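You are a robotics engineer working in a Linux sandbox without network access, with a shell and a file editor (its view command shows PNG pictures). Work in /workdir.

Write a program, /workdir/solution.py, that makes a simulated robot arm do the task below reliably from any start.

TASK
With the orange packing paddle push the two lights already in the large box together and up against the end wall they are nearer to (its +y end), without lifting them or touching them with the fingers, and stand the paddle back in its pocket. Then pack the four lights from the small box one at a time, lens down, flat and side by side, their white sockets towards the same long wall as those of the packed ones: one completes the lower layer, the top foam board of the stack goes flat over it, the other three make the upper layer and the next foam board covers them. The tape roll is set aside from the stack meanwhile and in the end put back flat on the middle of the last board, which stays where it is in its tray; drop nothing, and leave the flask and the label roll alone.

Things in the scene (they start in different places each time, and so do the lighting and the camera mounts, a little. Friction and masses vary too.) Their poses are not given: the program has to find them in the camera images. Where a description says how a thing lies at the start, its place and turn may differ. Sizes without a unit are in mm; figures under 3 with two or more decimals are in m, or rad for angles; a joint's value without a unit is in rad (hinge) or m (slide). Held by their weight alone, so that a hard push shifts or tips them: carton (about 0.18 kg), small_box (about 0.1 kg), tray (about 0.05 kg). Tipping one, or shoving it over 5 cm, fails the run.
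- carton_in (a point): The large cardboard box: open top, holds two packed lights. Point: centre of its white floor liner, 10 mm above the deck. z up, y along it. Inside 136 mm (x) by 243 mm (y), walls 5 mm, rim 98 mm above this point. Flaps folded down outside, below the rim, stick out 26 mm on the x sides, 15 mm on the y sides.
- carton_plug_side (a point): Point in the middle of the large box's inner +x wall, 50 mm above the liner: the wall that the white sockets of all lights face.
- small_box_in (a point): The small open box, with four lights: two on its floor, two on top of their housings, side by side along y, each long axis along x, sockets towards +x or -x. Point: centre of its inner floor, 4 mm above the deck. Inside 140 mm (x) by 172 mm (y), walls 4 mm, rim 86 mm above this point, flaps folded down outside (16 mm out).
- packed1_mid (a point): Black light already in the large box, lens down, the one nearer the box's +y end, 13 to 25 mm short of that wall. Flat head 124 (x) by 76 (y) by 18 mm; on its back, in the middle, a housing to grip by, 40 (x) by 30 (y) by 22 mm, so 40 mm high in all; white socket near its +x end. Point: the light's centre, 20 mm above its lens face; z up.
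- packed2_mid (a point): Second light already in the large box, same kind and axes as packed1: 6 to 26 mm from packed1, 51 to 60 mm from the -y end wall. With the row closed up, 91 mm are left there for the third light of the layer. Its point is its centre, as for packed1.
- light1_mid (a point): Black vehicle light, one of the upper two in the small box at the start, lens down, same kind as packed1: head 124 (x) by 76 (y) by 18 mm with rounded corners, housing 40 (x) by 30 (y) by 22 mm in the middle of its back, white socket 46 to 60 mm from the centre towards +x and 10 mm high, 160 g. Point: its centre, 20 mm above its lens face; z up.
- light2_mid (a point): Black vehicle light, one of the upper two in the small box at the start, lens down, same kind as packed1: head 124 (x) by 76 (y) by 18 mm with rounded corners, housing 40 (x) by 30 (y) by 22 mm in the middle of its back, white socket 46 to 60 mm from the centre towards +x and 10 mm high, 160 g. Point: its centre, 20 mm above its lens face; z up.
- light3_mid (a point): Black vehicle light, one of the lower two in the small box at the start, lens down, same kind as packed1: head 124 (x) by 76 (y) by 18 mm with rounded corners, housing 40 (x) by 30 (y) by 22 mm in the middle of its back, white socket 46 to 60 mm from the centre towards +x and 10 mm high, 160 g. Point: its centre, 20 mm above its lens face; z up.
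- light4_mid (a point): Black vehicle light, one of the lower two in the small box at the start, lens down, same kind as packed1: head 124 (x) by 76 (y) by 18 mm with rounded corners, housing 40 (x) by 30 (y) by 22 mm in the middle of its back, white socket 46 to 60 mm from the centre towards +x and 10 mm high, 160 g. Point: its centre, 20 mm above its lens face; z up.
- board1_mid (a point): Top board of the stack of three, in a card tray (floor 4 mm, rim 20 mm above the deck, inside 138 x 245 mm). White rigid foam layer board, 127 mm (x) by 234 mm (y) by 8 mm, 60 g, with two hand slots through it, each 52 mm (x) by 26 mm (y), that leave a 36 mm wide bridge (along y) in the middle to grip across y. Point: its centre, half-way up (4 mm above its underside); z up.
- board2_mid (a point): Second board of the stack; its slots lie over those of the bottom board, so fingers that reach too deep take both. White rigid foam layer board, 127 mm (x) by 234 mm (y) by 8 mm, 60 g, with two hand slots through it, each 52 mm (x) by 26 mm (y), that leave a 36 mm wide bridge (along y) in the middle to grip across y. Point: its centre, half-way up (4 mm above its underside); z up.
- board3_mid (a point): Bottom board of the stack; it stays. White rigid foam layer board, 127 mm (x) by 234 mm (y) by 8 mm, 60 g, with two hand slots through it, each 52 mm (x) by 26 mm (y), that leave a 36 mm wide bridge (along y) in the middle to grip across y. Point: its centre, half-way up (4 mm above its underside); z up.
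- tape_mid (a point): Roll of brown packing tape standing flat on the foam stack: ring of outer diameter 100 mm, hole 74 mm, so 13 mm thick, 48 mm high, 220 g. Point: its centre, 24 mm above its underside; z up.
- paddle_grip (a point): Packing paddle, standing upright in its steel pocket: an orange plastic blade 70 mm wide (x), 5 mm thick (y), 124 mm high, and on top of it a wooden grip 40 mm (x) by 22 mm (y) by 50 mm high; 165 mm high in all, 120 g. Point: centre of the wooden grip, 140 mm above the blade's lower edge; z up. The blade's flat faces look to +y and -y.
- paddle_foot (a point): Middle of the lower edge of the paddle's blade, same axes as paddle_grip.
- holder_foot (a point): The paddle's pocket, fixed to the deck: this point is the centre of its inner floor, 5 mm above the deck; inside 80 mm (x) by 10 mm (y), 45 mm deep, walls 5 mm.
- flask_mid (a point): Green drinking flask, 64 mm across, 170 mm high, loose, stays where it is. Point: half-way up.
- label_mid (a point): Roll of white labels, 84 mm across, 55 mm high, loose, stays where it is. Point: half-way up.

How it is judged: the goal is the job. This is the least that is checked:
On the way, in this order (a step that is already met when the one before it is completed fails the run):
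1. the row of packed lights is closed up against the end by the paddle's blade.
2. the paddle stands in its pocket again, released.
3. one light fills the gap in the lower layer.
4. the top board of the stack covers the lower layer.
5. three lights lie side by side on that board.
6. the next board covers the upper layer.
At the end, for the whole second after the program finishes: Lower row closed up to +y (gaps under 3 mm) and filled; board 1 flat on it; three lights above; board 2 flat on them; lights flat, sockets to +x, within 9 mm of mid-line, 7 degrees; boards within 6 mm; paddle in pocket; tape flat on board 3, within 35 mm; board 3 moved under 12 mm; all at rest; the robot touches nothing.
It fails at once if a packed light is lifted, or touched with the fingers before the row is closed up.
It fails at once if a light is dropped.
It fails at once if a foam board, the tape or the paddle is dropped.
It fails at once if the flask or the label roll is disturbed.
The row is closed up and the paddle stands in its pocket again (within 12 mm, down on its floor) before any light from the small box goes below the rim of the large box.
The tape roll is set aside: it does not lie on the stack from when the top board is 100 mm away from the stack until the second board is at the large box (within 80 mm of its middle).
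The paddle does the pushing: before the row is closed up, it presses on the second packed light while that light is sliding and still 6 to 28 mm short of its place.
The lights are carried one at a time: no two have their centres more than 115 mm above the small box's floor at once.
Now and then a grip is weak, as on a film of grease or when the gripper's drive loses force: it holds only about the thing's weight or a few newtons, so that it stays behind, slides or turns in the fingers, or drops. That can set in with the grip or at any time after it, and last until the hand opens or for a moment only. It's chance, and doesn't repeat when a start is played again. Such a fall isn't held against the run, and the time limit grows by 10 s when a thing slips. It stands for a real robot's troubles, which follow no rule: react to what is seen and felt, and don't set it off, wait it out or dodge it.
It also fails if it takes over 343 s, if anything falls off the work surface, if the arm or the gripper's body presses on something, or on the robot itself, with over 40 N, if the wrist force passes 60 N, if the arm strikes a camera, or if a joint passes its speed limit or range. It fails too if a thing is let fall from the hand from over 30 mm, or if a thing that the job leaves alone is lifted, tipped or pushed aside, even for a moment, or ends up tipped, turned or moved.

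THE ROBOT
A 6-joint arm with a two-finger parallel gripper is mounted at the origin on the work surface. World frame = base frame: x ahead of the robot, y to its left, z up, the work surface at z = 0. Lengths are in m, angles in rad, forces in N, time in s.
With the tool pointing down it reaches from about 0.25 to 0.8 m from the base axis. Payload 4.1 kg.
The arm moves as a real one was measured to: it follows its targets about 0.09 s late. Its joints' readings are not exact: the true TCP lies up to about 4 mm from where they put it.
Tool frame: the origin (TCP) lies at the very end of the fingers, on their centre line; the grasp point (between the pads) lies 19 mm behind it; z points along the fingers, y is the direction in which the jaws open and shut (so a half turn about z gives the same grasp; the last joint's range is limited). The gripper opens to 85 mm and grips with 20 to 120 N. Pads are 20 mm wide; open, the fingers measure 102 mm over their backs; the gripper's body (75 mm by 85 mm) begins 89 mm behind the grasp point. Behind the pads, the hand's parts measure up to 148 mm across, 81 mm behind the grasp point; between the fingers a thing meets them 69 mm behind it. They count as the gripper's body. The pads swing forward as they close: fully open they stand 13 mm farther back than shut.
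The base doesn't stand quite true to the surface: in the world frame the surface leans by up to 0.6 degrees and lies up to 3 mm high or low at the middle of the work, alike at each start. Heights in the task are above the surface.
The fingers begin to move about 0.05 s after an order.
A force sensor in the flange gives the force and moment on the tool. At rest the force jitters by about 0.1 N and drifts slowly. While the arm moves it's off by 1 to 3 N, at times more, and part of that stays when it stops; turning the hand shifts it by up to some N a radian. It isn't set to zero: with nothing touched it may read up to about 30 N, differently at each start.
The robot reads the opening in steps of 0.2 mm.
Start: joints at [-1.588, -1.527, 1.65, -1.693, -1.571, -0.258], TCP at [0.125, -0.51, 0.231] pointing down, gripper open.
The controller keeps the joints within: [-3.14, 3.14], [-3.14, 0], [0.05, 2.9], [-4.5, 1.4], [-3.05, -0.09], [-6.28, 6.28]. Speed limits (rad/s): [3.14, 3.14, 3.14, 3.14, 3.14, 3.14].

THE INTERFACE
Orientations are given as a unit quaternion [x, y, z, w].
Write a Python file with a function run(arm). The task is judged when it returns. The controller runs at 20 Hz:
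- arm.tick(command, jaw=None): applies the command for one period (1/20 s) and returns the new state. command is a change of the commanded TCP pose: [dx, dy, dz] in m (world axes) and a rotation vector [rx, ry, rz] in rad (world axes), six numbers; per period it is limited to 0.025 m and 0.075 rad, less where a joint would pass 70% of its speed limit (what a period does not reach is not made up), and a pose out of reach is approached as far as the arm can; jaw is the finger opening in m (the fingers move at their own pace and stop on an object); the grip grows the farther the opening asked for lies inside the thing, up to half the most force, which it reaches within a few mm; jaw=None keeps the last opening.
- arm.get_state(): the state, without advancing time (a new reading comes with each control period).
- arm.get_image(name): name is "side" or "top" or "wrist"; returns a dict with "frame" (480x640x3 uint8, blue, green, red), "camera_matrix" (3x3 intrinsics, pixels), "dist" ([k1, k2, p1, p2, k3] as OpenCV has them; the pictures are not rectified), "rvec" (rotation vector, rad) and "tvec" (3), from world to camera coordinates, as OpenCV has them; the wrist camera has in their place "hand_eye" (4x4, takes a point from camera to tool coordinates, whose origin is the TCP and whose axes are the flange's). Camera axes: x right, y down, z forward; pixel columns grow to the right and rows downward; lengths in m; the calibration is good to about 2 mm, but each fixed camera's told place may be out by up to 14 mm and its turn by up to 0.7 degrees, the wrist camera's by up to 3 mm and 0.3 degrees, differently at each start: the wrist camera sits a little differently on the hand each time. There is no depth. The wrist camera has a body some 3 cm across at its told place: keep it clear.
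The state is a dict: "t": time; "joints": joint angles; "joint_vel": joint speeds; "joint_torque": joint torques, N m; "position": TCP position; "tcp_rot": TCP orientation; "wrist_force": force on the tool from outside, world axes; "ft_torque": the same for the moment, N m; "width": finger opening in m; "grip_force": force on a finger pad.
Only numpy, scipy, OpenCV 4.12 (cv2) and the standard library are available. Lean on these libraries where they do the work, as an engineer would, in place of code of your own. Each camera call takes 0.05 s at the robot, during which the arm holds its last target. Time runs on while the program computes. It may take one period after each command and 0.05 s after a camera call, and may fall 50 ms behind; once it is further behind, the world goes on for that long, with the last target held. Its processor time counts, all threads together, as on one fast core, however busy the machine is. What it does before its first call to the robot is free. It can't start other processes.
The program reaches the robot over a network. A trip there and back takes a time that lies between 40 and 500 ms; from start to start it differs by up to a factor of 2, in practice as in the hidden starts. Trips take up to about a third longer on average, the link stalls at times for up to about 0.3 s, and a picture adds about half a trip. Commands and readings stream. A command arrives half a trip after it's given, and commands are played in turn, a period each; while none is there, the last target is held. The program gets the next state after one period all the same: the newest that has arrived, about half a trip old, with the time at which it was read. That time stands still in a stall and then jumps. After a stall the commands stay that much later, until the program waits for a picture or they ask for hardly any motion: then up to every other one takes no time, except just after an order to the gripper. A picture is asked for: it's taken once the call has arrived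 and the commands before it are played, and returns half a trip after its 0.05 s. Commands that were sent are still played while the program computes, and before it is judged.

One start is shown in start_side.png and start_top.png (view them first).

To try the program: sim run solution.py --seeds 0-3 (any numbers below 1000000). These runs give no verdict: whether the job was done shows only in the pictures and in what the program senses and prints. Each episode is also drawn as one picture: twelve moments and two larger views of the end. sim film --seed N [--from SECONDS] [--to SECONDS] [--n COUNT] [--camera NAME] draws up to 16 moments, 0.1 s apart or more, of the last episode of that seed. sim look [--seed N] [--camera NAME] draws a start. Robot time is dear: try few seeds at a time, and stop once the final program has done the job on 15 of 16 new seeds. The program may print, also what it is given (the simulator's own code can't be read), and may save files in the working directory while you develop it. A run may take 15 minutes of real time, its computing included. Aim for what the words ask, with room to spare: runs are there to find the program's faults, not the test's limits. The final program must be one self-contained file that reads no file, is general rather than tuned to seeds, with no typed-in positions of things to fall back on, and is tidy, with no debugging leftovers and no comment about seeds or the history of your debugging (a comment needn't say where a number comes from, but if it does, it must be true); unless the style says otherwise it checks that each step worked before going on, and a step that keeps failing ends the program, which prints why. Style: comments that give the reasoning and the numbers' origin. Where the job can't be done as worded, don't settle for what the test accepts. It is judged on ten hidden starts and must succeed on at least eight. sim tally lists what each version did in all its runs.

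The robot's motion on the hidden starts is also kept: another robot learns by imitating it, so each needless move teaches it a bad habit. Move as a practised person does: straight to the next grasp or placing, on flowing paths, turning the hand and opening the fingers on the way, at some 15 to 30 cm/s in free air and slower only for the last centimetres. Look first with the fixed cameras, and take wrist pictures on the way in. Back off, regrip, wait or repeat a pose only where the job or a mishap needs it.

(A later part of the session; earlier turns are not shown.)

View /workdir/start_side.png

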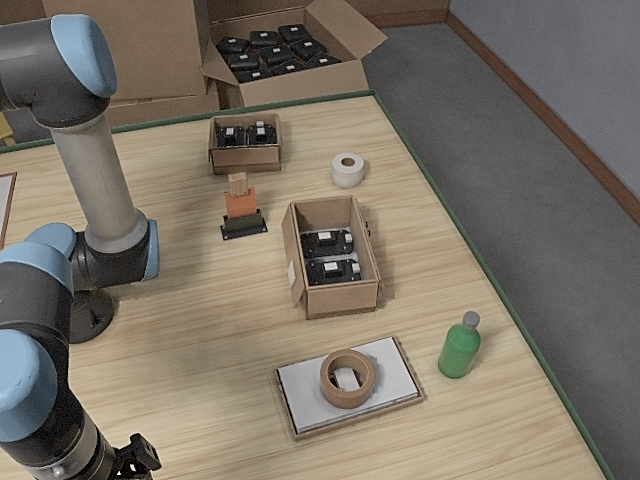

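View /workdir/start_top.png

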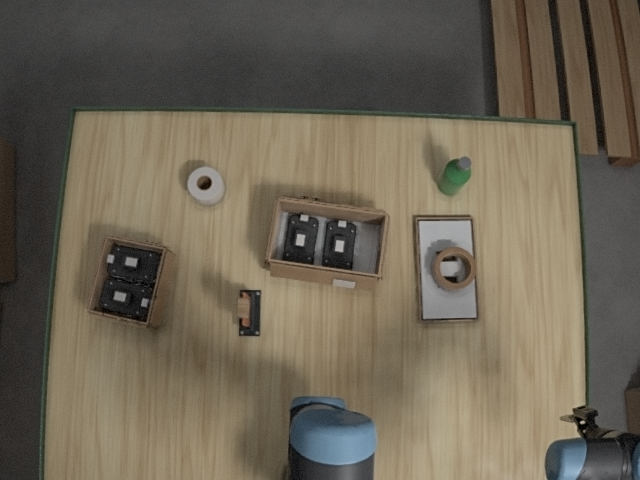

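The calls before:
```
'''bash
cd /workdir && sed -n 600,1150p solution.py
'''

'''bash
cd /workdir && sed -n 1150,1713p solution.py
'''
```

```text
    def find_near(self, view, T):
        T, quality = view.locate(TAPE, view.search(view.visible(TAPE, T), T, 20), SEEN_BEFORE, 4)
        return T if quality > self.good_fit else None

    def find_fallen(self, view, centre):
        model = np.vstack([circle(100, 48, RED, 1, 36), circle(74, 48, GREY, 0, 24), circle(74, 48, RED, 0, 24)])
        T = at_height(centre, 15 * MM)
        return view.hunt(model, T, T @ shift(z=48), (130, 130, 22, 20, 20, 0), (10, 7, 5, 3, 2, 1.3))


class Paddle(Kind):
    name, size, good_fit = "paddle", (70, 22, 165), 0.55
    BLADE, GRIP = ((-35, -2.5, 0), (35, 2.5, 124)), ((-20, -11, 115), (20, 11, 165))
    LYING = rigid([0, 0, 2.5 * MM], [-85.8 * DEG, 0, 0])       # on its foot and the near edge of its grip

    def hulls(self):
        return [corners((-37, 37), (-5, 5), (0, 124)), corners((-22, 22), (-13, 13), (115, 165))]

    def points(self):
        return np.vstack([corners((-35, 0, 35), (0,), (0, 40, 80, 120)), corners((-20, 20), (-11, 11), (165,))])

    def edges(self, view, T):
        eye = offset(T, view.camera)
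        beside_grip = 1 - cv2.dilate(view.outline(apply(T, corners(*zip(*self.GRIP)))), disc(5))
        return np.vstack([view.visible(block_edges(*self.BLADE, eye, 6, (RED, 1)), T, beside_grip),
                          block_edges(*self.GRIP, eye, 6)])

    def stands_in(self, view, pocket, carton):
        """Whether the orange near the pocket is where an upright blade, leaning a little, would be."""
        orange = view.orange()
        upright = view.outline(apply(pocket, corners((-45, 45), (-20, 20), (40, 130))))
        around = view.outline(apply(pocket, corners((-140, 140), (-140, 140), (0,))))
        around &= 1 - view.outline(apply(carton, corners((-99, 99), (-142, 142), (-10, 98))))     # red in deep shade
        return np.sum(orange & upright) > max(15, 1.5 * np.sum(orange & around & (1 - upright)))

    def grasps(self, askew):
        # The pads lie on the grip's broad faces, which bear the push. A paddle that has fallen
        # over is taken at 45 degrees, so that the hand need not lie flat to stand it up again,
        # or, where there is no room for that, from straight above to be moved into the open.
        usual = [Grasp(pitched(shift(z=140), yaw, 0, 28), 22, 56, 0.7) for yaw in (0, np.pi)]
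        return usual + [Grasp(pitched(shift(z=148), yaw * DEG, pitch, depth), 40, 64, 1.4, 100)
                        for yaw in (90, -90) for pitch, depth in ((-45, 3), (-86, 8)) if askew]

    def in_fingers(self, view, hand, grasp, expected, felt):
        if grasp.cost > 0:
            return super().in_fingers(view, hand, grasp, expected, felt)
        if not felt:            # it hangs plumb, so it does not turn without sliding, which is felt
            return expected
        # Seen end on, a slide hardly shows, but the fingers give more as the paddle nears their
        # tips: 0.023 mm per N, and 0.00135 more for each mm of slide (measured). The opening is
        # read in steps, so the slide is taken at the least that the reading allows.
        give = (grasp.width - hand.width() - 0.1) / max(hand.grip_force(), 1)
        tool, slide = hand.measured(), np.clip((give - 0.023) / 0.00135, 0, 50)
        slid = tool @ shift(z=slide) @ inv(grasp.tool)
        pivot = tool @ shift(z=min(slide / 2 - 17, -3))         # the middle of what the pads cover
        turned = view.hunt(self.edges(view, slid), slid, pivot, (0, 0, 0, 0, 35, 0), (2, 1.3, 0.8), 100)
        sigma = (2, 0.2, 0.3, 0.1, 3, 0.2)
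        return best(view.fit(self.edges(view, T), T, sigma, pivot=pivot) for T in (slid, *turned))[0]

    def refine(self, view, T):
        def rated(T, quality):
            # Its edges may be light or dark, so wood grain could pass for them: the orange in the
            # picture must also fill the blade's outline and end there, give or take the colour's blur.
            blade, grip = (view.outline(apply(T, corners(*zip(*block)))) for block in (self.BLADE, self.GRIP))
            blade, orange = np.uint8(blade > grip) & view.clear, view.orange()
            inner, outer, near = cv2.erode(blade, disc(5)), cv2.dilate(blade, disc(7)), cv2.dilate(blade, disc(61))
            filled = np.sum(view.orange(35) & inner) / max(np.sum(inner), 10)
            confined = np.sum(orange & outer) / max(np.sum(orange & near), 10)
            possible = tilt_of(T) < 105 and apply(T, self.points())[:, 2].min() > -12 * MM
            return T, (quality + 1) / 2 * min(filled + 0.2, 1) * confined * possible

        fits = [rated(*super().refine(view, T))]
        if 60 < tilt_of(T) < 120:
            # Seen face on, its tilt and height are uncertain. Most likely it lies on the deck.
            middle = view.slide(T @ shift(z=62), 7 * MM)[:2, 3]
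            base = pose(*middle, 0, np.arctan2(-T[0, 2], T[1, 2])) @ shift(y=-62)
            T = base @ self.LYING
            T, quality = rated(*view.fit(self.edges(view, T), T, (5, 5, 1, 0.3, 0.3, 5), (6, 4, 2, 2), base))
            fits.append((T, quality + 0.1))
        return best(fits)

    def find_fallen(self, view, centre):
        for lean in (-20, 20):          # leaning in the carton, below the hand
            T = at_height(centre, 10 * MM) @ rigid([0, 0, 0], [lean * DEG, 0, 0])
            yield from view.hunt(self.edges(view, T), T, T, (30, 70, 5, 15, 4, 10), (5, 3, 2, 1.3))[:3]
        # Otherwise the orange patch is the blade's face: any of its four sides may be the foot.
        face = np.array([(-35, 0, 0), (35, 0, 0), (35, 0, 124), (-35, 0, 124)]) * MM
        orange = cv2.morphologyEx(view.orange(), cv2.MORPH_OPEN, disc(5))
        patches = cv2.findContours(orange, cv2.RETR_EXTERNAL, cv2.CHAIN_APPROX_NONE)[0]
        for patch in [p for p in sorted(patches, key=cv2.contourArea)[-2:] if cv2.contourArea(p) > 400]:
            quad = cv2.approxPolyN(patch, 4).reshape(4, 2).astype(float)
            for k in range(4):
                _, turns, places, _ = cv2.solvePnPGeneric(face, np.roll(quad, k, axis=0), view.K, view.dist,
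                                                          flags=cv2.SOLVEPNP_IPPE)
                for turn, place in zip(turns, places):
                    T = view.camera @ rigid(place.ravel(), turn.ravel())
                    middle = T @ shift(z=62)
                    yield view.hunt(self.edges(view, T), T, middle, (6, 15, 15, 8, 5, 8), (2, 1.3, 1), 400)[0]


A_LIGHT, A_BOARD, A_TAPE, A_PADDLE = Light(), Board(), Tape(), Paddle()


# ---------------------------------------------------------------------------------------
# The scene

# The part of the deck ahead of the base that the arm can reach.
DECK, DECK_SIZE = pose(0.53, 0), (700, 1300)


def deck_colours(top):
    """A plan of the deck in cells of 2.5 mm: what is white (bright and, unlike wood and
    cardboard, not warm in colour), and how much redder than the wood each cell is."""
    (grey, warm, red, clear), to_world = top.plan(DECK @ shift(z=28), DECK_SIZE, 2.5)
    white = (cv2.blur(warm, (3, 3)) < 0.55 * np.median(warm)) & (grey > 0.6 * np.median(grey)) & clear
    return white, (red - np.median(red)) * clear, to_world


class Scene:
    """Where everything is: from the top camera at first, then from the wrist camera."""

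    def __init__(self, top):
        # Each thing found is blocked out of the picture, so that it cannot pass for the next.
        self.find_boxes(top)
        top.block(apply(self.carton, corners((-105, 105), (-142, 142), (0, 98))))
        top.block(apply(self.small_box, corners((-85, 85), (-100, 100), (0, 86))))
        self.find_stack(top)
        top.block(apply(self.stack, corners((-73, 73), (-127, 127), (0, 24))))
        top.block(apply(self.tape, A_TAPE.hulls()[0]))
        self.find_bystanders(top)
        top.block(apply(self.flask, corners((-45, 45), (-45, 45), (0, 170))))
        top.block(apply(self.roll, corners((-50, 50), (-50, 50), (0, 55))))
        self.find_pocket(top)

    def find_boxes(self, top):
        # The lights in sight stand at 10 mm (carton) or 44 mm (small box): search in between.
        lights = find_lights(top, DECK @ shift(z=27), DECK_SIZE, ON_DECK)[:4]
        if len(lights) < 4:
            raise Failure("the top camera does not show four lights")
        lights.sort(key=lambda T, first=lights[0]: norm(offset(first, T)))
        pairs = []
        for pair in (lights[:2], lights[2:]):
            pair.sort(key=lambda T, first=pair[0]: -offset(first, T)[1])
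            # Beyond the second light the carton shows its white liner, the small box cardboard.
            apart = offset(*pair)[1]
            (_, warm, _, _), _ = top.plan(pair[0] @ shift(10, apart + 65 * np.sign(apart), -15), (80, 24), 3)
            pairs.append((np.median(warm), pair))
        (_, packed), (_, upper) = sorted(pairs, key=lambda pair: pair[0])
        self.packed = [top.slide(T, 10 * MM) for T in packed]
        # The first packed light is 19 +- 6 mm short of the end wall.
        self.carton, _ = top.locate(carton_in_colour(0), self.packed[0] @ shift(y=-64.5), ON_DECK, 7, 4)
        a, b = (top.slide(T, 44 * MM) for T in upper)
        self.small_box = pose(*(a[:2, 3] + b[:2, 3]) / 2, 4 * MM, yaw_of(a))
        self.loose = [a, b, a @ shift(z=-40), b @ shift(z=-40)]
        self.floor = 0              # the height of the white floor in the carton, mm

    def find_stack(self, top):
        white, _, to_world = deck_colours(top)
        # The tape can cut the board's white face in two: the second mask joins it again.
        options = [(T, -abs(length - 234) - abs(width - 127))
                   for mask in (white, cv2.morphologyEx(white, cv2.MORPH_CLOSE, disc(13)))
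                   for T, length, width in blobs(mask, to_world)]
        if not options or best(options)[1] < -40:
            raise Failure("the top camera does not show the stack of boards")
        board, _ = top.fit(BOARD, best(options)[0] @ pose(z=-8 * MM, yaw=np.pi / 2), ON_DECK)
        self.stack = level(board) @ shift(z=-16)            # its bottom board
        self.tape = top.search(top.visible(TAPE, board), self.stack @ shift(z=24), 50)

    def find_bystanders(self, top):
        white, red, to_world = deck_colours(top)
        # Opening removes the deck's thin green border.
        green = blobs(cv2.morphologyEx((red < -60).astype(np.uint8), cv2.MORPH_OPEN, disc(11)), to_world)
        rolls = [top.locate(ROLL, at_height(top.slide(T, 55 * MM), 0), ON_DECK, 20)
                 for T, length, width in blobs(white, to_world) if width > 55 and length < 120]
        if not green or not rolls:
            raise Failure("the top camera does not show the flask and the label roll")
        self.flask = at_height(top.slide(green[0][0], 90 * MM), 0)
        self.roll, _ = best(rolls)

    def find_pocket(self, top):
        # The pocket is where the paddle's orange and the dark steel lie together.
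        (grey, _, red, clear), to_world = top.plan(DECK @ shift(z=5), DECK_SIZE, 2.5)
        dark = np.maximum(0.65 * np.median(grey) - grey, 0) * clear
        orange = np.maximum(red - np.median(red) - 15, 0) * clear
        both = cv2.GaussianBlur(orange, (0, 0), 7) * cv2.GaussianBlur(dark, (0, 0), 7)
        near = pose(*to_world @ [*cv2.minMaxLoc(both)[3], 1])
        self.pocket, quality = top.locate(POCKET, top.search(top.visible(POCKET, near), near, 40, 90), ON_DECK, 8, 9)
        if quality < 0.4:
            raise Failure("the top camera does not show the paddle's pocket")

    def correct(self, error):
        """Moves everything by the top camera's error, once the wrist camera has shown it."""
        move = pose(*error[:2])
        for name in ("carton", "small_box", "stack", "tape", "flask", "roll"):
            setattr(self, name, move @ getattr(self, name))
        self.packed, self.loose = [move @ T for T in self.packed], [move @ T for T in self.loose]

    def deck_height(self, point):
        """The deck leans a little: take its height from the nearest thing measured on it."""
        feet = [self.carton @ shift(z=-10), self.pocket @ shift(z=-5), self.stack @ shift(z=-4)]
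        return min(feet, key=lambda T: norm(T[:2, 3] - point[:2]))[2, 3]

    def clearance(self, points, skip=(), hollow=False):
        """For each point the room to the nearest obstacle, sideways or upwards, in mm. The
        boxes count as solid unless hollow is set."""
        # Pose, half sizes with the flaps, rounding, height, and inner half sizes. The flask
        # and the label roll are known from the top camera only, hence 10 mm larger.
        obstacles = {"carton": (self.carton, (99, 142), 0, 98, (68, 121.5)),
                     "small box": (self.small_box, (90, 106), 0, 88, (70, 86)),
                     "stack": (self.stack, (73, 127), 0, 24, None), "tape": (self.tape, (0, 0), 50, 48, None),
                     "pocket": (self.pocket, (55, 25), 0, 45, None), "paddle": (self.pocket, (40, 22), 0, 165, None),
                     "flask": (self.flask, (0, 0), 42, 175, None), "roll": (self.roll, (0, 0), 52, 60, None)}
        room = np.full(len(points), np.inf)
        for name, (T, half, radius, height, inner) in obstacles.items():
            if name not in skip:
                local = apply(inv(level(T)), points) / MM
                out = np.abs(local[:, :2]) - half
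                beside = norm(np.maximum(out, 0), axis=1) + np.minimum(out.max(axis=1), 0) - radius
                if hollow and inner:
                    beside = np.maximum(beside, (inner - np.abs(local[:, :2])).min(axis=1))
                room = np.minimum(room, np.maximum(beside, local[:, 2] - height))
        return room

    def free_spot(self, near, radius, skip=()):
        """The nearest place on the deck with room for a thing of that radius (mm) and the hand."""
        spots = corners(range(200, 751, 15), range(-540, 541, 15), (0,))
        reach = norm(spots, axis=1)
        # Low things need to be clear of the thing and the fingers, tall ones of the whole hand.
        bad = ((self.clearance(spots, skip) < radius + 35) | (reach < 0.35) | (reach > 0.7)
               | np.any([norm(spots[:, :2] - T[:2, 3], axis=1) < 0.18 for T in (self.flask, self.pocket)], axis=0))
        spot = spots[np.argmin(norm(spots[:, :2] - near[:2, 3], axis=1) + 10 * bad)]
        return pose(*spot[:2], self.deck_height(spot), yaw_of(near))


# ---------------------------------------------------------------------------------------
# Motion. The hand's coordinates are x, y, z, the yaw (not wrapped) and two of tilt.

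PERIOD = 0.05
FREE_SPEED, NEAR_SPEED, TOUCH_SPEED = 0.28, 0.16, 0.025
ACCELERATION = 0.8
# A turn counts as travel at this radius. That gives 1.1 rad/s at most, which with the base's
# turn on top keeps the last joint under the 2.2 rad/s at which the controller cuts commands.
TURN_RADIUS = 0.25
FULL_SQUEEZE = 10       # mm; the links give by up to 6 mm before the full 60 N is reached


def hand_pose(q):
    return rigid(q[:3], [*q[4:], 0]) @ pose(yaw=q[3]) @ FLIP


def coordinates(T, near_yaw):
    axis = np.cross([0, 0, -1], T[:3, 2])
    tilt = axis / max(norm(axis), 1e-9) * np.arctan2(norm(axis), -T[2, 2])
    yaw = yaw_of(rigid([0, 0, 0], -tilt) @ T)
    return np.array([*T[:3, 3], near_yaw + wrap(yaw - near_yaw), *tilt[:2]])


def slant_of(tool):
    return tilt_of(tool @ FLIP)


def within_reach(tool):
    """The wrist, 0.31 m behind the TCP, has to stay within the reach given for a hand that points
    down, and a hand that leans more than 48 degrees could bring its camera against the forearm."""
    return 0.27 < norm(apply(tool, [0, 0, -0.31])[:2]) < 0.81 and slant_of(tool) < 48


def with_z(q, z):
    return np.r_[q[:2], z, q[3:]]


def drawn_back(q, distance):
    """The hand moved back along its own axis by a distance in mm."""
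    return np.r_[apply(hand_pose(q), [0, 0, -distance * MM]), q[3:]]


def curve(*controls):
    """A smooth path from the first control point to the last, cutting the corners between."""
    n = len(controls)
    degree = min(2, n - 1)
    knots = np.r_[np.zeros(degree), np.linspace(0, 1, n - degree + 1), np.ones(degree)]
    return BSpline(knots, np.array(controls), degree)(np.linspace(0, 1, 30 * (n - 1)))


def schedule(path, speed, take_off, landing):
    """The path's points, one per period, within the limits of speed and acceleration. Near
    its ends the speed is TOUCH_SPEED plus the distance times take_off or landing (1/s)."""
    def resample(at, known, values):
        return np.array([np.interp(at, known, column) for column in values.T]).T

    d = np.diff(path, axis=0)
    along = np.r_[0, np.cumsum(np.maximum(norm(d[:, :3], axis=1), TURN_RADIUS * norm(d[:, 3:], axis=1)) + 1e-9)]
    s = np.linspace(0, along[-1], max(5, int(along[-1] / (1.5 * MM))))
    path, ds = resample(s, along, path), s[1]
    bend = norm(np.diff(path * ([1] * 3 + [TURN_RADIUS] * 3), 2, axis=0), axis=1) / ds ** 2
    v = np.r_[0, np.minimum(speed, np.sqrt(ACCELERATION / (bend + 1e-6))), 0]
    v = np.minimum(v, TOUCH_SPEED + np.minimum(take_off * s, landing * s[::-1]))
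    gain = 2 * ACCELERATION * s
    v2 = np.minimum.accumulate(v ** 2 - gain) + gain
    v = np.sqrt(np.maximum(np.minimum.accumulate((v2 + gain)[::-1])[::-1] - gain, 0))
    t = np.r_[0, np.cumsum(2 * ds / (v[1:] + v[:-1] + 1e-9))]
    n = max(1, int(np.ceil(t[-1] / PERIOD)))
    points = resample(np.arange(n + 3) * t[-1] / n, t, path)
    return (points[:-2] + points[1:-1] + points[2:]) / 3        # averaging takes the jerk out


class Hand:
    """The arm and gripper, the commanded pose, and the wrist camera."""

    def __init__(self, arm):
        self.arm, self.state = arm, arm.get_state()
        self.q = coordinates(self.measured(), 0)
        self.jaw = self.width()
        self.loaded = False
        self.hold = None            # the least and the most opening and grip force that mean no slip
        self.mount = np.eye(4)      # correction of the camera's told place

    def measured(self):
        return rigid(self.state["position"], Rotation.from_quat(self.state["tcp_rot"]).as_rotvec())

    def pose(self):
        return hand_pose(self.q)

    def width(self):
        return self.state["width"] / MM

    def grip_force(self):
        return self.state["grip_force"]

    def is_empty(self):
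        return self.grip_force() < 1.5 and self.width() < self.jaw + 0.5

    def watch(self):
        """On a sound grip the opening does not change and the force by under 1 N. Both change
        when the load slides towards the fingertips, because the links then give more."""
        now = np.array([self.width(), self.grip_force()])
        self.loaded, self.hold = True, (now - (0.3, 2.5), now + (0.3, 2.5))

    def ease(self, opening):
        """While the grip eases, only a loss of nearly all its force can be told from that."""
        self.jaw, self.hold = opening, self.hold and ((0, min(8, self.grip_force() / 3)), (np.inf, np.inf))

    def has_slipped(self):
        now = np.array([self.width(), self.grip_force()])
        changed = self.hold is not None and (np.any(now < self.hold[0]) or np.any(now > self.hold[1]))
        return self.loaded and (changed or self.is_empty())

    def step(self, q):
        turn = Rotation.from_matrix(hand_pose(q)[:3, :3] @ self.pose()[:3, :3].T).as_rotvec()
        self.state = self.arm.tick(np.r_[q[:3] - self.q[:3], turn], self.jaw * MM)
        self.q = np.array(q)

    def wait(self, periods):
        for _ in range(periods):
            self.step(self.q)

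    def go_back(self, done):
        """Readings come late: returns along the points done to 3 mm before the last reading."""
        done = np.array(done)
        felt = np.argmin(norm(done[:, :3] - self.state["position"], axis=1))
        before = np.flatnonzero(norm(done[:felt + 1, :3] - done[felt, :3], axis=1) > 3 * MM)
        back = done[before[-1] if len(before) else 0]
        steps = int(max(norm((back - self.q)[:3]) / 0.02, norm((back - self.q)[3:]) / 0.05))
        for q in np.linspace(self.q, back, steps + 2)[1:]:
            self.step(q)
        self.wait(5)                # until the readings have caught up

    def follow(self, path, speed=FREE_SPEED, take_off=100, landing=100, on_the_way=None):
        """Runs along a path, calling on_the_way with each point. It stops at a slip or a bump."""
        usual, done = np.array(self.state["wrist_force"]), [self.q]
        for q in schedule(np.vstack([self.q, path]), speed, take_off, landing):
            if on_the_way:
                on_the_way(q)
            velocity = q - self.q
            self.step(q)
            done.append(q)
            # The sensor's offset wanders as the hand turns, so only quick changes count, and
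            # not those of the first 2 mm, in which a load leaves its support.
            under_way = norm(self.state["position"] - done[0][:3]) > 2 * MM
            surprise = self.state["wrist_force"] - usual
            usual += surprise * (0.2 if under_way else 1)
            if under_way and norm(surprise) > 10:
                self.go_back(done)
                raise Bump("the hand met something")
            if self.has_slipped():
                # On the way down the fingers might meet the load: stop where the arm now is.
                if velocity[2] < -norm(velocity[:2]):
                    self.step(done[max(len(done) - 3, 0)])
                    self.wait(2)
                else:
                    for share in (0.75, 0.5, 0.25):
                        self.step(self.q + share * velocity)
                raise Slip("the grip changed")

    def touch_down(self, lowest):
        """Sinks, at most to that height, and returns whether the load has met something. At
        8 mm/s the late readings let the force rise to some 20 N."""
        self.wait(3)
        free, heights = self.state["wrist_force"][2], [self.q[2], *np.arange(self.q[2], lowest, -0.4 * MM)]
        for z in heights + 5 * heights[-1:]:
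            self.step(with_z(self.q, z))
            if self.state["wrist_force"][2] - free > 3:
                self.step(with_z(self.q, self.state["position"][2] + 0.5 * MM))
                return True
        return False

    def squeeze(self, width):
        """Closes on a thing of that width. The pads swing forward as the links give, so the hand
        rises a little with the squeeze in order not to press the thing down."""
        while self.jaw > width:
            self.jaw = max(self.jaw - 6, width)
            self.wait(1)
        for squeeze in (2, 4, 6):
            self.step(drawn_back(self.q, 0.2))
            self.jaw = width - squeeze
        self.move_jaw(width - FULL_SQUEEZE)

    def move_jaw(self, opening):
        """Orders an opening in mm and waits until the fingers have reached it or come to rest."""
        before, last, self.jaw = self.width(), self.state, opening
        for _ in range(40):
            self.wait(1)
            if self.state["t"] > last["t"] + 0.03:          # a new reading, also after a stall
                at_rest = (abs(self.state["width"] - last["width"]) < 0.3 * MM
                           and abs(self.grip_force() - last["grip_force"]) < 1.5)
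                blocked = self.grip_force() > 3 if opening < before else self.width() > before + 4
                if abs(self.width() - opening) < 0.5 or (at_rest and blocked):
                    return
                last = self.state

    def picture(self, settle=2):
        """A wrist picture. The arm follows 0.09 s late, so it needs a moment to settle first."""
        self.wait(settle)
        shot = self.arm.get_image("wrist")
        self.state = self.arm.get_state()
        tool = self.measured()
        if norm(tool[:3, 3] - self.q[:3]) > 5 * MM:         # the controller has cut a command short
            self.q = coordinates(tool, self.q[3])
        view = View(shot, tool @ self.mount @ np.array(shot["hand_eye"]))
        for block in hand_blocks(self.width()):
            view.block(apply(tool, block))
        return view

    def calibrate(self):
        """The camera's told place is up to 3 mm out; the pads in its picture show by how much."""
        shot = self.arm.get_image("wrist")
        view, model = View(shot, np.array(shot["hand_eye"])), pads_model(self.width())
        guess = view.search(model, np.eye(4), 5)
        seen, quality = view.fit(model, guess, (2, 2, 2, 0.15, 0.15, 0.15), pivot=view.camera)
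        if quality < 0.5:
            raise Failure("the wrist camera does not show the pads")
        self.mount = inv(seen)


# ---------------------------------------------------------------------------------------
# Picking, carrying and placing, with the checks and the remedies

TRIES = 6
FIRM = 52               # N; a sound grip reads about 60
DROP = 1                # mm; the arm is stiff, so a load is let go this far above its place
FEEL = 8                # mm; how far above and below its place a load that has slipped feels for it
RIM = 98                # mm; the carton's rim above its liner


class Handler:
    """Moves one thing at a time to its place."""

    def __init__(self, arm):
        self.hand = Hand(arm)
        shot = arm.get_image("top")
        self.hand.calibrate()
        self.scene = Scene(View(shot, inv(rigid(np.ravel(shot["tvec"]), np.ravel(shot["rvec"])))))
        self.kind = None            # what is being handled
        self.grasp = None           # how
        self.in_hand = None         # its pose in tool axes
        self.unsure = False         # whether that is known only roughly, after a slip or a fall
        self.rest = None            # where it stands or stood, until the hand has left that place
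        self.way_out = None         # the first move away from there, if not straight up

    # -- paths

    def room(self, qs):
        """The least room, in mm, that the hand and its load have at those coordinates."""
        points, skip = hand_points(self.hand.jaw), ()
        if self.hand.loaded:
            points, skip = np.vstack([points, apply(self.in_hand, self.kind.points())]), (self.kind.name,)
        points = np.vstack([apply(hand_pose(q), points) for q in qs])
        return min(self.scene.clearance(points, skip).min(), points[:, 2].min() / MM)

    def room_at_work(self, tool, opening):
        """The same for the hand alone, inside a box or at the thing."""
        skip = (self.kind.name, "stack" if self.kind in (A_BOARD, A_TAPE) else None)
        return self.scene.clearance(apply(tool, hand_points(opening)), skip, hollow=True).min()

    def above(self, q, least, gap):
        """q raised by at least least, and until everything is gap away (both mm)."""
        raised = [with_z(q, q[2] + rise * MM) for rise in range(least, 260, 4)]
        return next((q for q in raised if self.room([q]) >= gap), raised[-1])

    def aim(self, tool):
        """Hand coordinates for a tool pose, turning the short way unless that winds the wrist up."""
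        q = coordinates(tool, self.hand.q[3])
        q[3] -= 2 * np.pi * np.sign(q[3]) * (abs(q[3]) > 1.45 * np.pi)
        return q

    def aim_load(self, T):
        return self.aim(T @ inv(self.in_hand))

    def load_pose(self):
        return self.hand.pose() @ self.in_hand

    def turn_cost(self, q):
        """Degrees of turning, and a little for leaving the middle of the wrist's range."""
        return (abs(q[3] - self.hand.q[3]) + 0.3 * abs(q[3])) / DEG

    def better_way_round(self, T):
        """For a load that looks the same after a half turn: that turn or none, to place it at T."""
        def cost(turn):
            tool = T @ turn @ inv(self.in_hand)
            room = self.room_at_work(tool, self.grasp.width)
            return not within_reach(tool), self.turn_cost(self.aim(tool)) + 20 * max(0, 15 - room)

        return min((np.eye(4), HALF_TURN), key=cost)

    def arc(self, goal, sink=5):
        """Up until clear, then in one arc to the goal, no higher than the things on the way
        demand, and coming down on it by at least sink mm."""
        start = self.hand.q
        out = start if self.way_out is None else self.way_out
        leave = self.above(out, 0 if self.rest is None else 14 if self.hand.loaded else 24, 7)
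        distance, wanted, options = max(norm((goal - leave)[:2]), MM), min(14, self.room([goal])), []
        bend = 0 if self.rest is None else min(25 * MM, distance / 3)       # rounds off the way up
        for rise, cut in [(rise, cut) for rise in range(0, 200, 15) for cut in (0.16, 0.07)]:
            height = max(leave[2] + bend, goal[2] + min(sink * MM, distance / 6)) + rise * MM
            a, b, share = with_z(leave, height), with_z(goal, height), min(cut / distance, 0.45)
            path = curve(leave, a, a + share * (b - a), b - share * (b - a), b, goal)
            room = self.room(path[16:-8:5])
            options.append((path, min(room, wanted) - 0.03 * rise))
            if room >= wanted:
                break
        self.way_out = None
        return np.vstack([curve(start, out, leave), best(options)[0]])

    def way_down(self, entry, *rest):
        """To the entry, arriving there in line with what follows, and on to the end."""
        start = self.hand.q
        if not rest:
            return curve(start, entry)
        back = entry - rest[0]
        lead = entry + back / max(norm(back[:3]), MM) * max(start[2] - entry[2], 0) / 2
        return np.vstack([curve(start, lead, entry), curve(entry, *rest)])
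```

```text
        return np.vstack([curve(start, lead, entry), curve(entry, *rest)])

    # -- with an empty hand

    def choose_grasp(self, T, target):
        """The grasp with the least turn and tilt among those that have room at T and at the
        target, if given, or failing that at T alone."""
        def room_and_slant(grasp, places):
            tools = [place @ grasp.tool for place in places]
            room = min(self.room_at_work(tool, grasp.opening) if within_reach(tool) else -np.inf for tool in tools)
            return room, max(map(slant_of, tools))

        def cost(grasp, room, slant):
            # Degrees of slant and of turn and metres of travel, against mm of room that are lacking.
            q = self.aim(T @ grasp.tool)
            over_deck = (apply(T @ grasp.tool, hand_points(grasp.opening))[:, 2].min() - self.scene.deck_height(q)) / MM
            return (grasp.cost + 1.5 * slant + 0.2 * self.turn_cost(q) + 40 * norm((q - self.hand.q)[:2])
                    + 0.5 * max(20 - room, 0) + 10 * max(3 - room, 0) + 30 * max(1 - over_deck, 0))

        for places, least_room in (([T] if target is None else [T, target], 8), ([T], -4)):
            options = [(grasp, *room_and_slant(grasp, places)) for grasp in self.kind.grasps(tilt_of(T) > 1)]
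            options = [(grasp, -cost(grasp, room, slant)) for grasp, room, slant in options if room > least_room]
            if options:
                return best(options)[0]
        raise Failure(f"the {self.kind.name} lies where it cannot be gripped")

    def fly(self, goal, opening):
        """Goes to the goal, opening the fingers on the way, and takes a picture."""
        hand, start = self.hand, self.hand.q

        def open_fingers(q):
            if norm((q - start)[:2]) > 15 * MM:
                hand.jaw = opening

        hand.follow(self.arc(goal), on_the_way=open_fingers)
        self.rest = None
        if abs(hand.width() - opening) > 1:
            hand.move_jaw(opening)
        return hand.picture()

    def pick(self, T):
        q = self.aim(T @ self.grasp.tool)
        # The hand is in line with the thing before the fingertips pass its top.
        depth = self.kind.size[2] - self.grasp.tool[2, 3] / MM
        self.hand.follow(self.way_down(drawn_back(q, max(depth + 8, 25)), q), NEAR_SPEED, landing=4)
        self.close(T)

    def close(self, T):
        """Grips the thing at T, and checks by opening and force that it is held."""
        hand, grasp = self.hand, self.grasp
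        for _ in range(TRIES):
            hand.squeeze(grasp.width)
            self.rest, self.in_hand = T, inv(hand.pose()) @ T
            self.unsure = tilt_of(T) > 1 or (self.kind is A_PADDLE and T is not self.scene.pocket)
            if hand.is_empty() or not -9 < hand.width() - grasp.width < 2:
                raise Mishap(f"the fingers closed to {hand.width():.0f} mm, not on the {self.kind.name}")
            if hand.grip_force() > FIRM:
                return hand.watch()
            print(f"the grip on the {self.kind.name} is weak: gripping again")
            hand.move_jaw(grasp.width + 6)
        raise Failure("the gripper does not grip")

    # -- with a load

    def inspect(self, felt=False):
        """Takes a picture and measures the load in the hand."""
        hand, kind = self.hand, self.kind
        view = hand.picture()
        if hand.is_empty() or hand.width() < self.grasp.width - FULL_SQUEEZE + 1:
            raise Mishap(f"the {kind.name} has fallen out of the fingers")
        felt, tool = felt or hand.has_slipped() or self.unsure, hand.measured()
        expected = tool @ self.in_hand
        seen = kind.in_fingers(view, hand, self.grasp, expected, felt)
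        moved, turned = norm(offset(expected, seen)), angle_between(expected, seen)
        # Unless something was felt, small differences are more likely errors of the fit.
        if felt or moved > 4 or turned > 3:
            print(f"the {kind.name} has moved {moved:.0f} mm and turned {turned:.0f} degrees in the fingers")
            self.in_hand, self.unsure = inv(tool) @ seen, True
        hand.watch()
        for hull in kind.hulls():
            view.block(apply(tool @ self.in_hand, hull))
        return view

    def is_sound(self):
        """Whether the grip is firm and the load still where it was gripped."""
        gripped = inv(self.grasp.tool)
        return (self.hand.grip_force() > FIRM and norm(offset(gripped, self.in_hand)) < 3
                and angle_between(gripped, self.in_hand) < 3)

    def easing(self, end):
        """Eases the grip 30 mm before the end of a path. A load that then meets something slides
        in the fingers at some 40 N; the arm could not stop in time to keep under its 60 N."""
        hand, eased = self.hand, self.grasp.width - self.grasp.light_squeeze

        def ease(q):
            if hand.jaw < eased and norm((q - end)[:3]) < 30 * MM:
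                hand.ease(eased)

        return ease

    def lower(self, path, speed=NEAR_SPEED):
        """Lowers the load along a path. If it has moved in the fingers, its height there is
        known to some mm only, so the end of the way is felt out."""
        hand, path, end = self.hand, np.array(path), path[-1]
        if self.unsure:
            path[:, 2] = np.maximum(path[:, 2], min(end[2] + FEEL * MM, hand.q[2]))
        hand.follow(path, speed, 8, 2.5, self.easing(path[-1]))
        if self.unsure:
            place = hand_pose(end) @ self.in_hand
            hand.touch_down(max(end[2] - FEEL * MM, (place @ self.grasp.tool)[2, 3]) - 2 * DROP * MM)
            self.in_hand = inv(hand.pose()) @ place

    def let_go(self, margin):
        self.hand.loaded, self.hand.hold = False, None
        self.hand.move_jaw(self.grasp.width + margin)

    def release(self, margin=10):
        """Opens the fingers by margin mm and returns a picture of the thing where it was left."""
        self.rest = shift(z=-DROP) @ self.load_pose()
        self.let_go(margin)
        self.way_out = drawn_back(self.hand.q, 25) if slant_of(self.hand.pose()) > 5 else None
        return self.hand.picture(0)

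    def regrip(self):
        """Stands the load down at rest and takes a fresh grip. The fingers open only a little,
        so that it cannot fall over."""
        hand, q = self.hand, self.aim_load(self.rest @ shift(z=DROP))
        print(f"setting the {self.kind.name} down to grip it afresh")
        hand.hold = None
        if hand.q[2] > q[2] + MM:
            self.lower(self.way_down(with_z(q, hand.q[2] - 0.25 * (hand.q[2] - q[2])), q))
        self.let_go(6)
        hand.follow([self.aim(self.rest @ self.grasp.tool)], NEAR_SPEED, landing=2.5)
        self.close(self.rest)

    def after_trouble(self, trouble):
        """Looks at the load after a slip or a bump on the way. If it is still above the place
        it was lifted from, a poor grip is renewed there."""
        hand = self.hand
        if isinstance(trouble, Bump):
            print(f"the {self.kind.name} met something: lifting it to look again")
            hand.hold = None
            hand.follow([with_z(hand.q, hand.q[2] + 15 * MM)])
        view = self.inspect(felt=True)
        if self.rest is None or tilt_of(self.rest) > 3 or norm(offset(self.rest, self.load_pose())[:2]) > 15:
            self.rest = None
        elif not self.is_sound():
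            self.regrip()
        return view

    def carry(self, goal, ease=True):
        """Takes the load to the goal pose and returns a picture taken there."""
        for _ in range(2 * TRIES):
            q = self.aim_load(goal)
            try:
                self.hand.follow(self.arc(q), take_off=8, on_the_way=self.easing(q) if ease else None)
            except (Slip, Bump) as trouble:
                self.after_trouble(trouble)
            else:
                self.rest = None
                return self.inspect()
        raise Failure(f"the {self.kind.name} keeps slipping or meeting things")

    def put(self, hover, route):
        """Carries the load to the hover pose and lowers it along the poses that route makes of
        the picture taken there. The first of them is where it must be in line with its place."""
        hand, view = self.hand, self.carry(hover)
        for _ in range(TRIES):
            try:
                qs = [self.aim_load(T) for T in route(view)]
                if self.kind is A_LIGHT and self.room_at_work(hand_pose(qs[-1]), self.grasp.width + 10) < 2:
                    self.set_down()
                    raise Mishap("the light sat too much askew in the fingers to go into the carton")
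                return self.lower(self.way_down(*[q for q in qs[:-1] if q[2] < hand.q[2]], qs[-1]))
            except (Slip, Bump) as trouble:
                view = self.after_trouble(trouble)
                if isinstance(trouble, Bump):
                    view = self.carry(hover)
        raise Failure(f"the {self.kind.name} does not go into its place")

    def put_in_the_open(self, T):
        """Where there is room to spare the load goes down in one movement, without a picture."""
        over, down = shift(z=25) @ T, shift(z=DROP) @ T
        try:
            self.lower(np.vstack([self.arc(self.aim_load(over), 20), self.aim_load(down)]), FREE_SPEED)
        except (Slip, Bump) as trouble:
            self.after_trouble(trouble)
            self.put(over, lambda view: [shift(z=15) @ T, down])

    def set_down(self):
        """Puts the load down in the open, to be gripped anew, and returns a picture of it."""
        if self.kind is A_PADDLE:
            # Laid across the line from the base, it lets the hand lean without leaving the arm's reach.
            spot = self.scene.free_spot(self.load_pose(), 110, ("paddle",))
            outward = np.arctan2(spot[1, 3], spot[0, 3])
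            places = [pose(*spot[:3, 3], outward + yaw) @ shift(y=-110) @ A_PADDLE.LYING @ side
                      for yaw in (0, np.pi) for side in (np.eye(4), HALF_TURN)]
            place = min(places, key=lambda T: 5 * slant_of(T @ inv(self.in_hand)) + self.turn_cost(self.aim_load(T)))
        else:
            place = self.scene.free_spot(self.load_pose(), 75)
        self.put_in_the_open(place)
        return self.release()

    # -- looking again

    def settled(self, T):
        """A fit with its errors of tilt and height taken out, where the thing plainly lies flat."""
        if tilt_of(T) > self.kind.flat or T is self.scene.pocket:
            return T
        if self.kind is not A_TAPE:
            return level(T)
        # A ring shows its range poorly, but there are few things it can lie on.
        stack = self.scene.stack[2, 3]
        z = min((self.scene.deck_height(T[:3, 3]), stack + 8 * MM, stack + 24 * MM), key=lambda z: abs(z - T[2, 3]))
        return pose(*T[:2, 3], z if T[2, 3] < z + 6 * MM else T[2, 3], yaw_of(T))

    def fits_near(self, view, T):
        """Good fits of the thing at T or, failing that, within about 15 mm and 15 degrees."""
        kind, pocket = self.kind, self.scene.pocket
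        if kind is A_PADDLE and norm(offset(pocket, T)) < 15 and tilt_of(T) < 12:
            return [(pocket, 1.0)] if kind.stands_in(view, pocket, self.scene.carton) else []
        fits = [kind.refine(view, T)]
        if fits[0][1] < kind.good_fit + 0.1 and len(kind.edges(view, T)) > 20:
            guesses = view.hunt(kind.edges(view, T), T, T, (15, 15, 8, 15, 15, 15), (4, 3, 2, 1.3, 1))
            fits += [kind.refine(view, guess) for guess in guesses]
        return [fit for fit in fits if fit[1] > kind.good_fit]

    def see_again(self, view, T):
        fits = self.fits_near(view, T)
        if not fits:
            raise Mishap(f"the {self.kind.name} is not where it should be")
        return self.settled(best(fits)[0])

    def track_carton(self, view, reach=0, sigma=SEEN_BEFORE):
        """Measures the carton again, searching within reach mm. A poor fit leaves it as it was."""
        scene, T = self.scene, self.scene.carton
        model = carton_in_colour(scene.floor)
        if reach:
            T = view.search(view.visible(model, T), T, reach, 4)
            T = view.search(view.visible(model, T), T, np.minimum(reach, 3), 1)
        T, quality = view.fit(view.visible(CARTON, T), T, sigma, (4, 3, 2))
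        if quality > 0.6:
            scene.carton = T
        return quality > 0.6

    def find_again(self, likely, others):
        """Looks from above for a thing that has been lost: at the likely poses, then all
        around the hand. others are things of its kind that must not be taken for it."""
        hand, kind = self.hand, self.kind
        if hand.loaded and not hand.is_empty():
            hand.hold = None
            likely = [self.load_pose(), *likely]
        self.let_go(12)
        centre = level(hand.measured())
        likely = [T for T in (self.rest, *likely) if T is not None and norm(offset(centre, T)[:2]) < 150]
        self.rest = centre

        def same(K, T):
            # Boards lie 8 mm above one another, lights 40.
            x, y, z = offset(K, T)
            return np.hypot(x, y) < 20 and abs(z) < (4.5 if kind is A_BOARD else 12) and tilt_of(T) < 6

        def new(fits):
            # Of two equally good fits the upper one is the thing that fell.
            return [(T, quality + T[2, 3]) for T, quality in fits
                    if quality > kind.good_fit and not any(same(K, T) for K in others)]

        for height, turn in ((0.21, 0), (0.30, np.pi / 2)):
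            yaw = hand.q[3] - turn * np.sign(hand.q[3])         # turned, the fingers hide something else
            view = self.fly(np.r_[centre[:2, 3], max(height, hand.q[2]), yaw, 0, 0], 80)
            if norm(offset(self.scene.carton, centre)[:2]) < 150:
                self.track_carton(view, 12)
            fits = new(fit for T in likely for fit in self.fits_near(view, T))
            if not fits or best(fits)[1] < 0.85:
                for K in others:
                    T = kind.find_near(view, K) if kind is A_LIGHT else K
                    if T is not None and same(K, T):
                        view.strike_out(kind.model, T)
                fits += new(kind.refine(view, T) for T in kind.find_fallen(view, centre))
            if fits:
                return self.settled(best(fits)[0])
        raise Failure(f"the {kind.name} is lost, or lies in a way in which it cannot be gripped")

    # -- one thing, from start to finish

    def handle(self, kind, T, see, deliver, is_done, target=None, others=()):
        """Takes the thing from about T, measured by see(view, T), and has deliver() put it in
        its place and return the picture of it there, until is_done(pose) is true."""
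        self.kind, origin = kind, T
        for attempt in range(TRIES):
            try:
                self.grasp = self.choose_grasp(T, target)
                hover = self.above(drawn_back(self.aim(T @ self.grasp.tool), 45), 25, 25)
                view, expected = self.fly(hover, self.grasp.opening), T
                T = self.see_again(view, T) if attempt and T is not self.scene.pocket else see(view, T)
                if T is None:
                    raise Mishap(f"the {kind.name} is not where it should be")
                if angle_between(expected, T) > 120:
                    self.grasp.tool = HALF_TURN @ self.grasp.tool
                self.pick(T)
                T = self.see_again(deliver(), self.rest)
            except Mishap as mishap:
                print(mishap)
                T = self.find_again([origin] if target is None else [origin, target], others)
                print(f"found the {kind.name} at {np.round(T[:3, 3], 3)}, tilted {tilt_of(T):.0f} degrees")
            if is_done(T):
                return T
        raise Failure(f"the {kind.name} is not in its place after {TRIES} tries")


# ---------------------------------------------------------------------------------------
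# The job. Places in the carton are in mm from the middle of its liner.

END_WALL = 121.5
PITCH = 76              # a light's width
ROW = END_WALL - PITCH * np.array([0.5, 1.5, 2.5])      # the middles of the lights in a closed row
POCKET_DEPTH = 45
BLADE_LIFT = 7          # the blade passes over the liner and still meets the 18 mm high head


class Job(Handler):
    def __init__(self, arm):
        super().__init__(arm)
        self.pocket_seen = self.carton_seen = self.row_closed = False
        self.boards_packed = []

    def in_carton(self, x, y, z):
        return level(self.scene.carton @ shift(x, y, z))

    def lies_at(self, T, place, limits, period=2 * np.pi):
        """Whether the thing lies flat at that place in the carton, to within limits (mm)."""
        error = offset(self.in_carton(*place), T)
        turn = wrap(yaw_of(T) - yaw_of(self.scene.carton), period) / DEG
        print(f"the {self.kind.name} lies {norm(error):.1f} mm and {abs(turn):.1f} degrees from its place")
        return np.all(np.abs(error) < limits) and abs(turn) < 4 and tilt_of(T) < 1

    # -- the paddle

    def see_pocket(self, view, _):
        scene = self.scene
        if not self.pocket_seen:
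            guess = view.search(view.visible(POCKET, scene.pocket), scene.pocket, 40, 6)
            view.block(apply(guess, A_PADDLE.hulls()[1]))
            pocket, quality = view.locate(POCKET, guess, FIRST_SIGHT, 6, 2)
            if quality < 0.5:
                raise Failure("the wrist camera does not show the paddle's pocket")
            scene.correct(pocket[:3, 3] - scene.pocket[:3, 3])
            scene.pocket, self.pocket_seen = level(pocket), True
        return scene.pocket

    def see_row(self, view):
        """Measures the carton and the packed lights and returns the two gaps."""
        scene, before = self.scene, self.scene.carton
        if self.carton_seen:
            self.track_carton(view, (0, 10))        # the push may have slid it along
        elif not self.track_carton(view, 20, FIRST_SIGHT):
            raise Failure("the wrist camera does not show the carton")
        self.carton_seen = True
        inside = view.outline(apply(scene.carton, corners((-68, 68), (-END_WALL, END_WALL), (RIM,))))
        # The lights are where they were, or as far on as the blade has pushed them.
        least, row = offset(scene.carton, self.load_pose())[1] + 2.5 + PITCH / 2, []
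        for T in scene.packed[::-1]:
            x, y, _ = offset(before, T)
            guess = scene.carton @ shift(x, max(y, least))
            T, quality = view.locate(LIGHT, guess, (5, 5, 0.3, 0.2, 0.2, 3), 12, 6, inside)
            if quality < 0.5:
                raise Failure("the wrist camera does not show the packed lights")
            least, row = offset(scene.carton, T)[1] + PITCH, [T, *row]
        scene.packed = row
        first, second = (offset(scene.carton, T)[1] for T in row)
        return ROW[0] - first, first - second - PITCH

    def push_row(self):
        """Lowers the blade behind the row and pushes until the picture shows no gaps."""
        scene, hand = self.scene, self.hand
        turn = self.better_way_round(self.in_carton(0, -92, BLADE_LIFT))
        end = ROW[1] - PITCH / 2 - 2.5 + 1          # less half the blade, plus 1 mm for the picture's errors

        def blade(y, z):
            return self.in_carton(offset(scene.carton, scene.packed[1])[0], y, z) @ turn

        view, pushed = self.carry(blade(-92, RIM + 18), ease=False), False
        for _ in range(2 * TRIES):
            gaps = self.see_row(view)
            print(f"gaps in the row: {gaps[0]:.1f} and {gaps[1]:.1f} mm")
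            if max(gaps) < 1.5:
                break
            end += sum(gaps) * pushed
            _, y, z = offset(scene.carton, self.load_pose())
            if z > 30:
                # Down half-way between the end wall and the light, then forward in the same sweep.
                start = (offset(scene.carton, scene.packed[1])[1] - PITCH / 2 - END_WALL) / 2
                way_in = [blade(start, height) for height in (RIM + 4, 50, BLADE_LIFT) if height < z]
                way_in.append(blade(start + 30, BLADE_LIFT))
            else:
                start, way_in = y - 4, []
            try:
                if self.unsure and not self.is_sound():
                    self.rest = blade(start, 0)
                    self.regrip()
                    way_in, self.rest = [blade(start + 2, BLADE_LIFT)], None
                path = self.way_down(*map(self.aim_load, way_in + [blade(end, BLADE_LIFT)]))
                hand.follow(path, NEAR_SPEED, landing=1.3)
                view, pushed = self.inspect(), True
            except (Slip, Bump) as trouble:
                view, pushed = self.after_trouble(trouble), False
        else:
            raise Failure("the row does not close up")
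        self.row_closed = True
        # The blade leaves the light before it rises, so that it cannot lift it.
        _, y, z = offset(scene.carton, self.load_pose())
        self.rest, self.way_out = blade(y - 8, 0), self.aim_load(blade(y - 8, z + 3))

    def feel_for_slot(self, pocket):
        """A blade that has moved in the fingers is known to some 5 mm, and the slot leaves it
        2.5 mm to either side. Tries it gently at the rim, and beside that if it does not go in."""
        hand = self.hand
        for x, y in ((0, 0), (0, 4), (0, -4), (6, 0), (-6, 0), (6, 4), (-6, 4), (6, -4), (-6, -4)):
            hand.follow([self.aim_load(pocket @ shift(x, y, POCKET_DEPTH + FEEL))], NEAR_SPEED, 8, 4)
            if not hand.touch_down(hand.q[2] - 2.5 * FEEL * MM):
                return pocket @ shift(x, y)
            hand.follow([with_z(hand.q, hand.q[2] + 5 * MM)], NEAR_SPEED)
        raise Failure("the paddle does not go into its pocket")

    def use_paddle(self):
        scene = self.scene

        def deliver():
            if not any(within_reach(scene.pocket @ turn @ self.grasp.tool) for turn in (np.eye(4), HALF_TURN)):
                return self.set_down()
            # A paddle picked up from a fall goes back to its pocket first, for a proper grip.
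            if not self.row_closed and self.grasp.cost == 0:
                self.push_row()
            pocket = scene.pocket @ self.better_way_round(scene.pocket)

            def route(view):
                if self.unsure:
                    return [self.feel_for_slot(pocket) @ shift(z=DROP)]
                return [pocket @ shift(z=z) for z in (POCKET_DEPTH + 5, DROP)]

            self.put(pocket @ shift(z=POCKET_DEPTH + 17), route)
            return self.release(20)

        self.handle(A_PADDLE, scene.pocket, self.see_pocket, deliver,
                    lambda T: T is scene.pocket and self.row_closed, scene.pocket)
        print("the paddle stands in its pocket")

    # -- lights, boards and tape

    def pack_light(self, y, z, aside):
        """Packs the next light at y on the floor at z. It goes down aside mm away from its place,
        clear of the wall or its neighbour, and closes in at the end."""
        scene = self.scene

        def route(view):
            self.track_carton(view)
            down = [self.in_carton(0, y + aside, height) for height in (RIM + 4, z + 30, z + 5)]
            return down + [self.in_carton(0, y, z + DROP)]

        def deliver():
            self.put(self.in_carton(0, y + aside, RIM + 18), route)
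            view = self.release()
            self.track_carton(view)
            return view

        def is_done(T):
            return self.lies_at(T, (0, y, z), (5, 2.2, 4))

        start = scene.loose.pop(0)
        others = scene.packed + scene.loose
        scene.packed.append(self.handle(A_LIGHT, start, A_LIGHT.find_near, deliver, is_done, others=others))

    def pack_board(self, layer, z):
        """Lays the board from that layer of the stack (the bottom one is 0) on the lights at z."""
        scene = self.scene

        def see(view, expected):
            T = A_BOARD.find_near(view, expected)
            if T is not None and abs(offset(expected, T)[2]) < 4:
                scene.stack = level(T) @ shift(z=-8 * layer)
                return level(T)
            return None

        def deliver():
            turn = self.better_way_round(self.in_carton(0, 0, z))

            def route(view):
                self.track_carton(view)
                return [self.in_carton(0, 0, height) @ turn for height in (RIM + 4, z + DROP)]

            # The picture is taken 35 mm short, where the board leaves the far end wall in sight.
            side = 1 if offset(scene.carton, self.load_pose())[1] > 0 else -1
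            self.put(self.in_carton(0, 35 * side, RIM + 25) @ turn, route)
            return self.release()

        def is_done(T):
            return self.lies_at(T, (0, 0, z), (5, 5, 3.5), np.pi)

        start, below = (scene.stack @ shift(z=8 * k) for k in (layer, layer - 1))
        others = [below, *self.boards_packed]
        self.boards_packed.append(self.handle(A_BOARD, start, see, deliver, is_done, others=others))
        scene.floor = z + 8

    def move_tape(self, place, see, is_done):
        scene = self.scene

        def deliver():
            self.put_in_the_open(pose(*place()[:3, 3], yaw_of(self.load_pose())))
            return self.release(20)

        def note_and_check(T):
            scene.tape = T
            return tilt_of(T) < 1 and is_done(T)

        self.handle(A_TAPE, scene.tape, see, deliver, note_and_check, pose(*place()[:3, 3], yaw_of(scene.tape)))

    def set_tape_aside(self):
        scene = self.scene
        spot = scene.free_spot(scene.tape, 50, ("tape",))

        def see(view, expected):
            # The board under the roll shows the height better than the roll does.
            tape = view.search(view.visible(TAPE, expected), expected, 20)
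            beside = 1 - view.outline(apply(tape, A_TAPE.hulls()[0]))
            board, quality = view.locate(BOARD, scene.stack @ shift(z=16), FIRST_SIGHT, 15, 3, beside)
            if quality > A_BOARD.good_fit:
                scene.stack = level(board) @ shift(z=-16)
            tape = A_TAPE.find_near(view, at_height(tape, scene.stack[2, 3] + 24 * MM))
            return None if tape is None else level(tape)

        self.move_tape(lambda: at_height(spot, scene.deck_height(spot[:3, 3])), see,
                       lambda T: T[2, 3] < 10 * MM and scene.clearance(T[None, :3, 3], ("tape",))[0] > 70)
        print("the tape is set aside")

    def put_tape_back(self):
        scene = self.scene

        def see(view, expected):
            tape = A_TAPE.find_near(view, expected)
            return None if tape is None else level(tape)

        self.move_tape(lambda: scene.stack @ shift(z=8), see, lambda T: norm(offset(scene.stack @ shift(z=8), T)) < 12)
        print(f"the tape lies {norm(offset(scene.stack, scene.tape)[:2]):.1f} mm from the middle of the last board")

    def run(self):
        self.use_paddle()
        self.pack_light(ROW[2] - 0.5, 0, -6)
        self.set_tape_aside()
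        self.pack_board(2, 40)
        # The upper layer shares the 15 mm of spare length, a little more of it going to the last gap.
        self.pack_light(80.5, 48, -4)
        self.pack_light(1.5, 48, -4)
        self.pack_light(-79, 48, 0)
        self.pack_board(1, 88)
        self.put_tape_back()
        self.hand.follow([with_z(self.hand.q, self.hand.q[2] + 60 * MM)])       # out of the roll


def run(arm):
    try:
        Job(arm).run()
        print("done")
    except (Failure, Mishap) as reason:
        print(f"stopped: {reason}")
```

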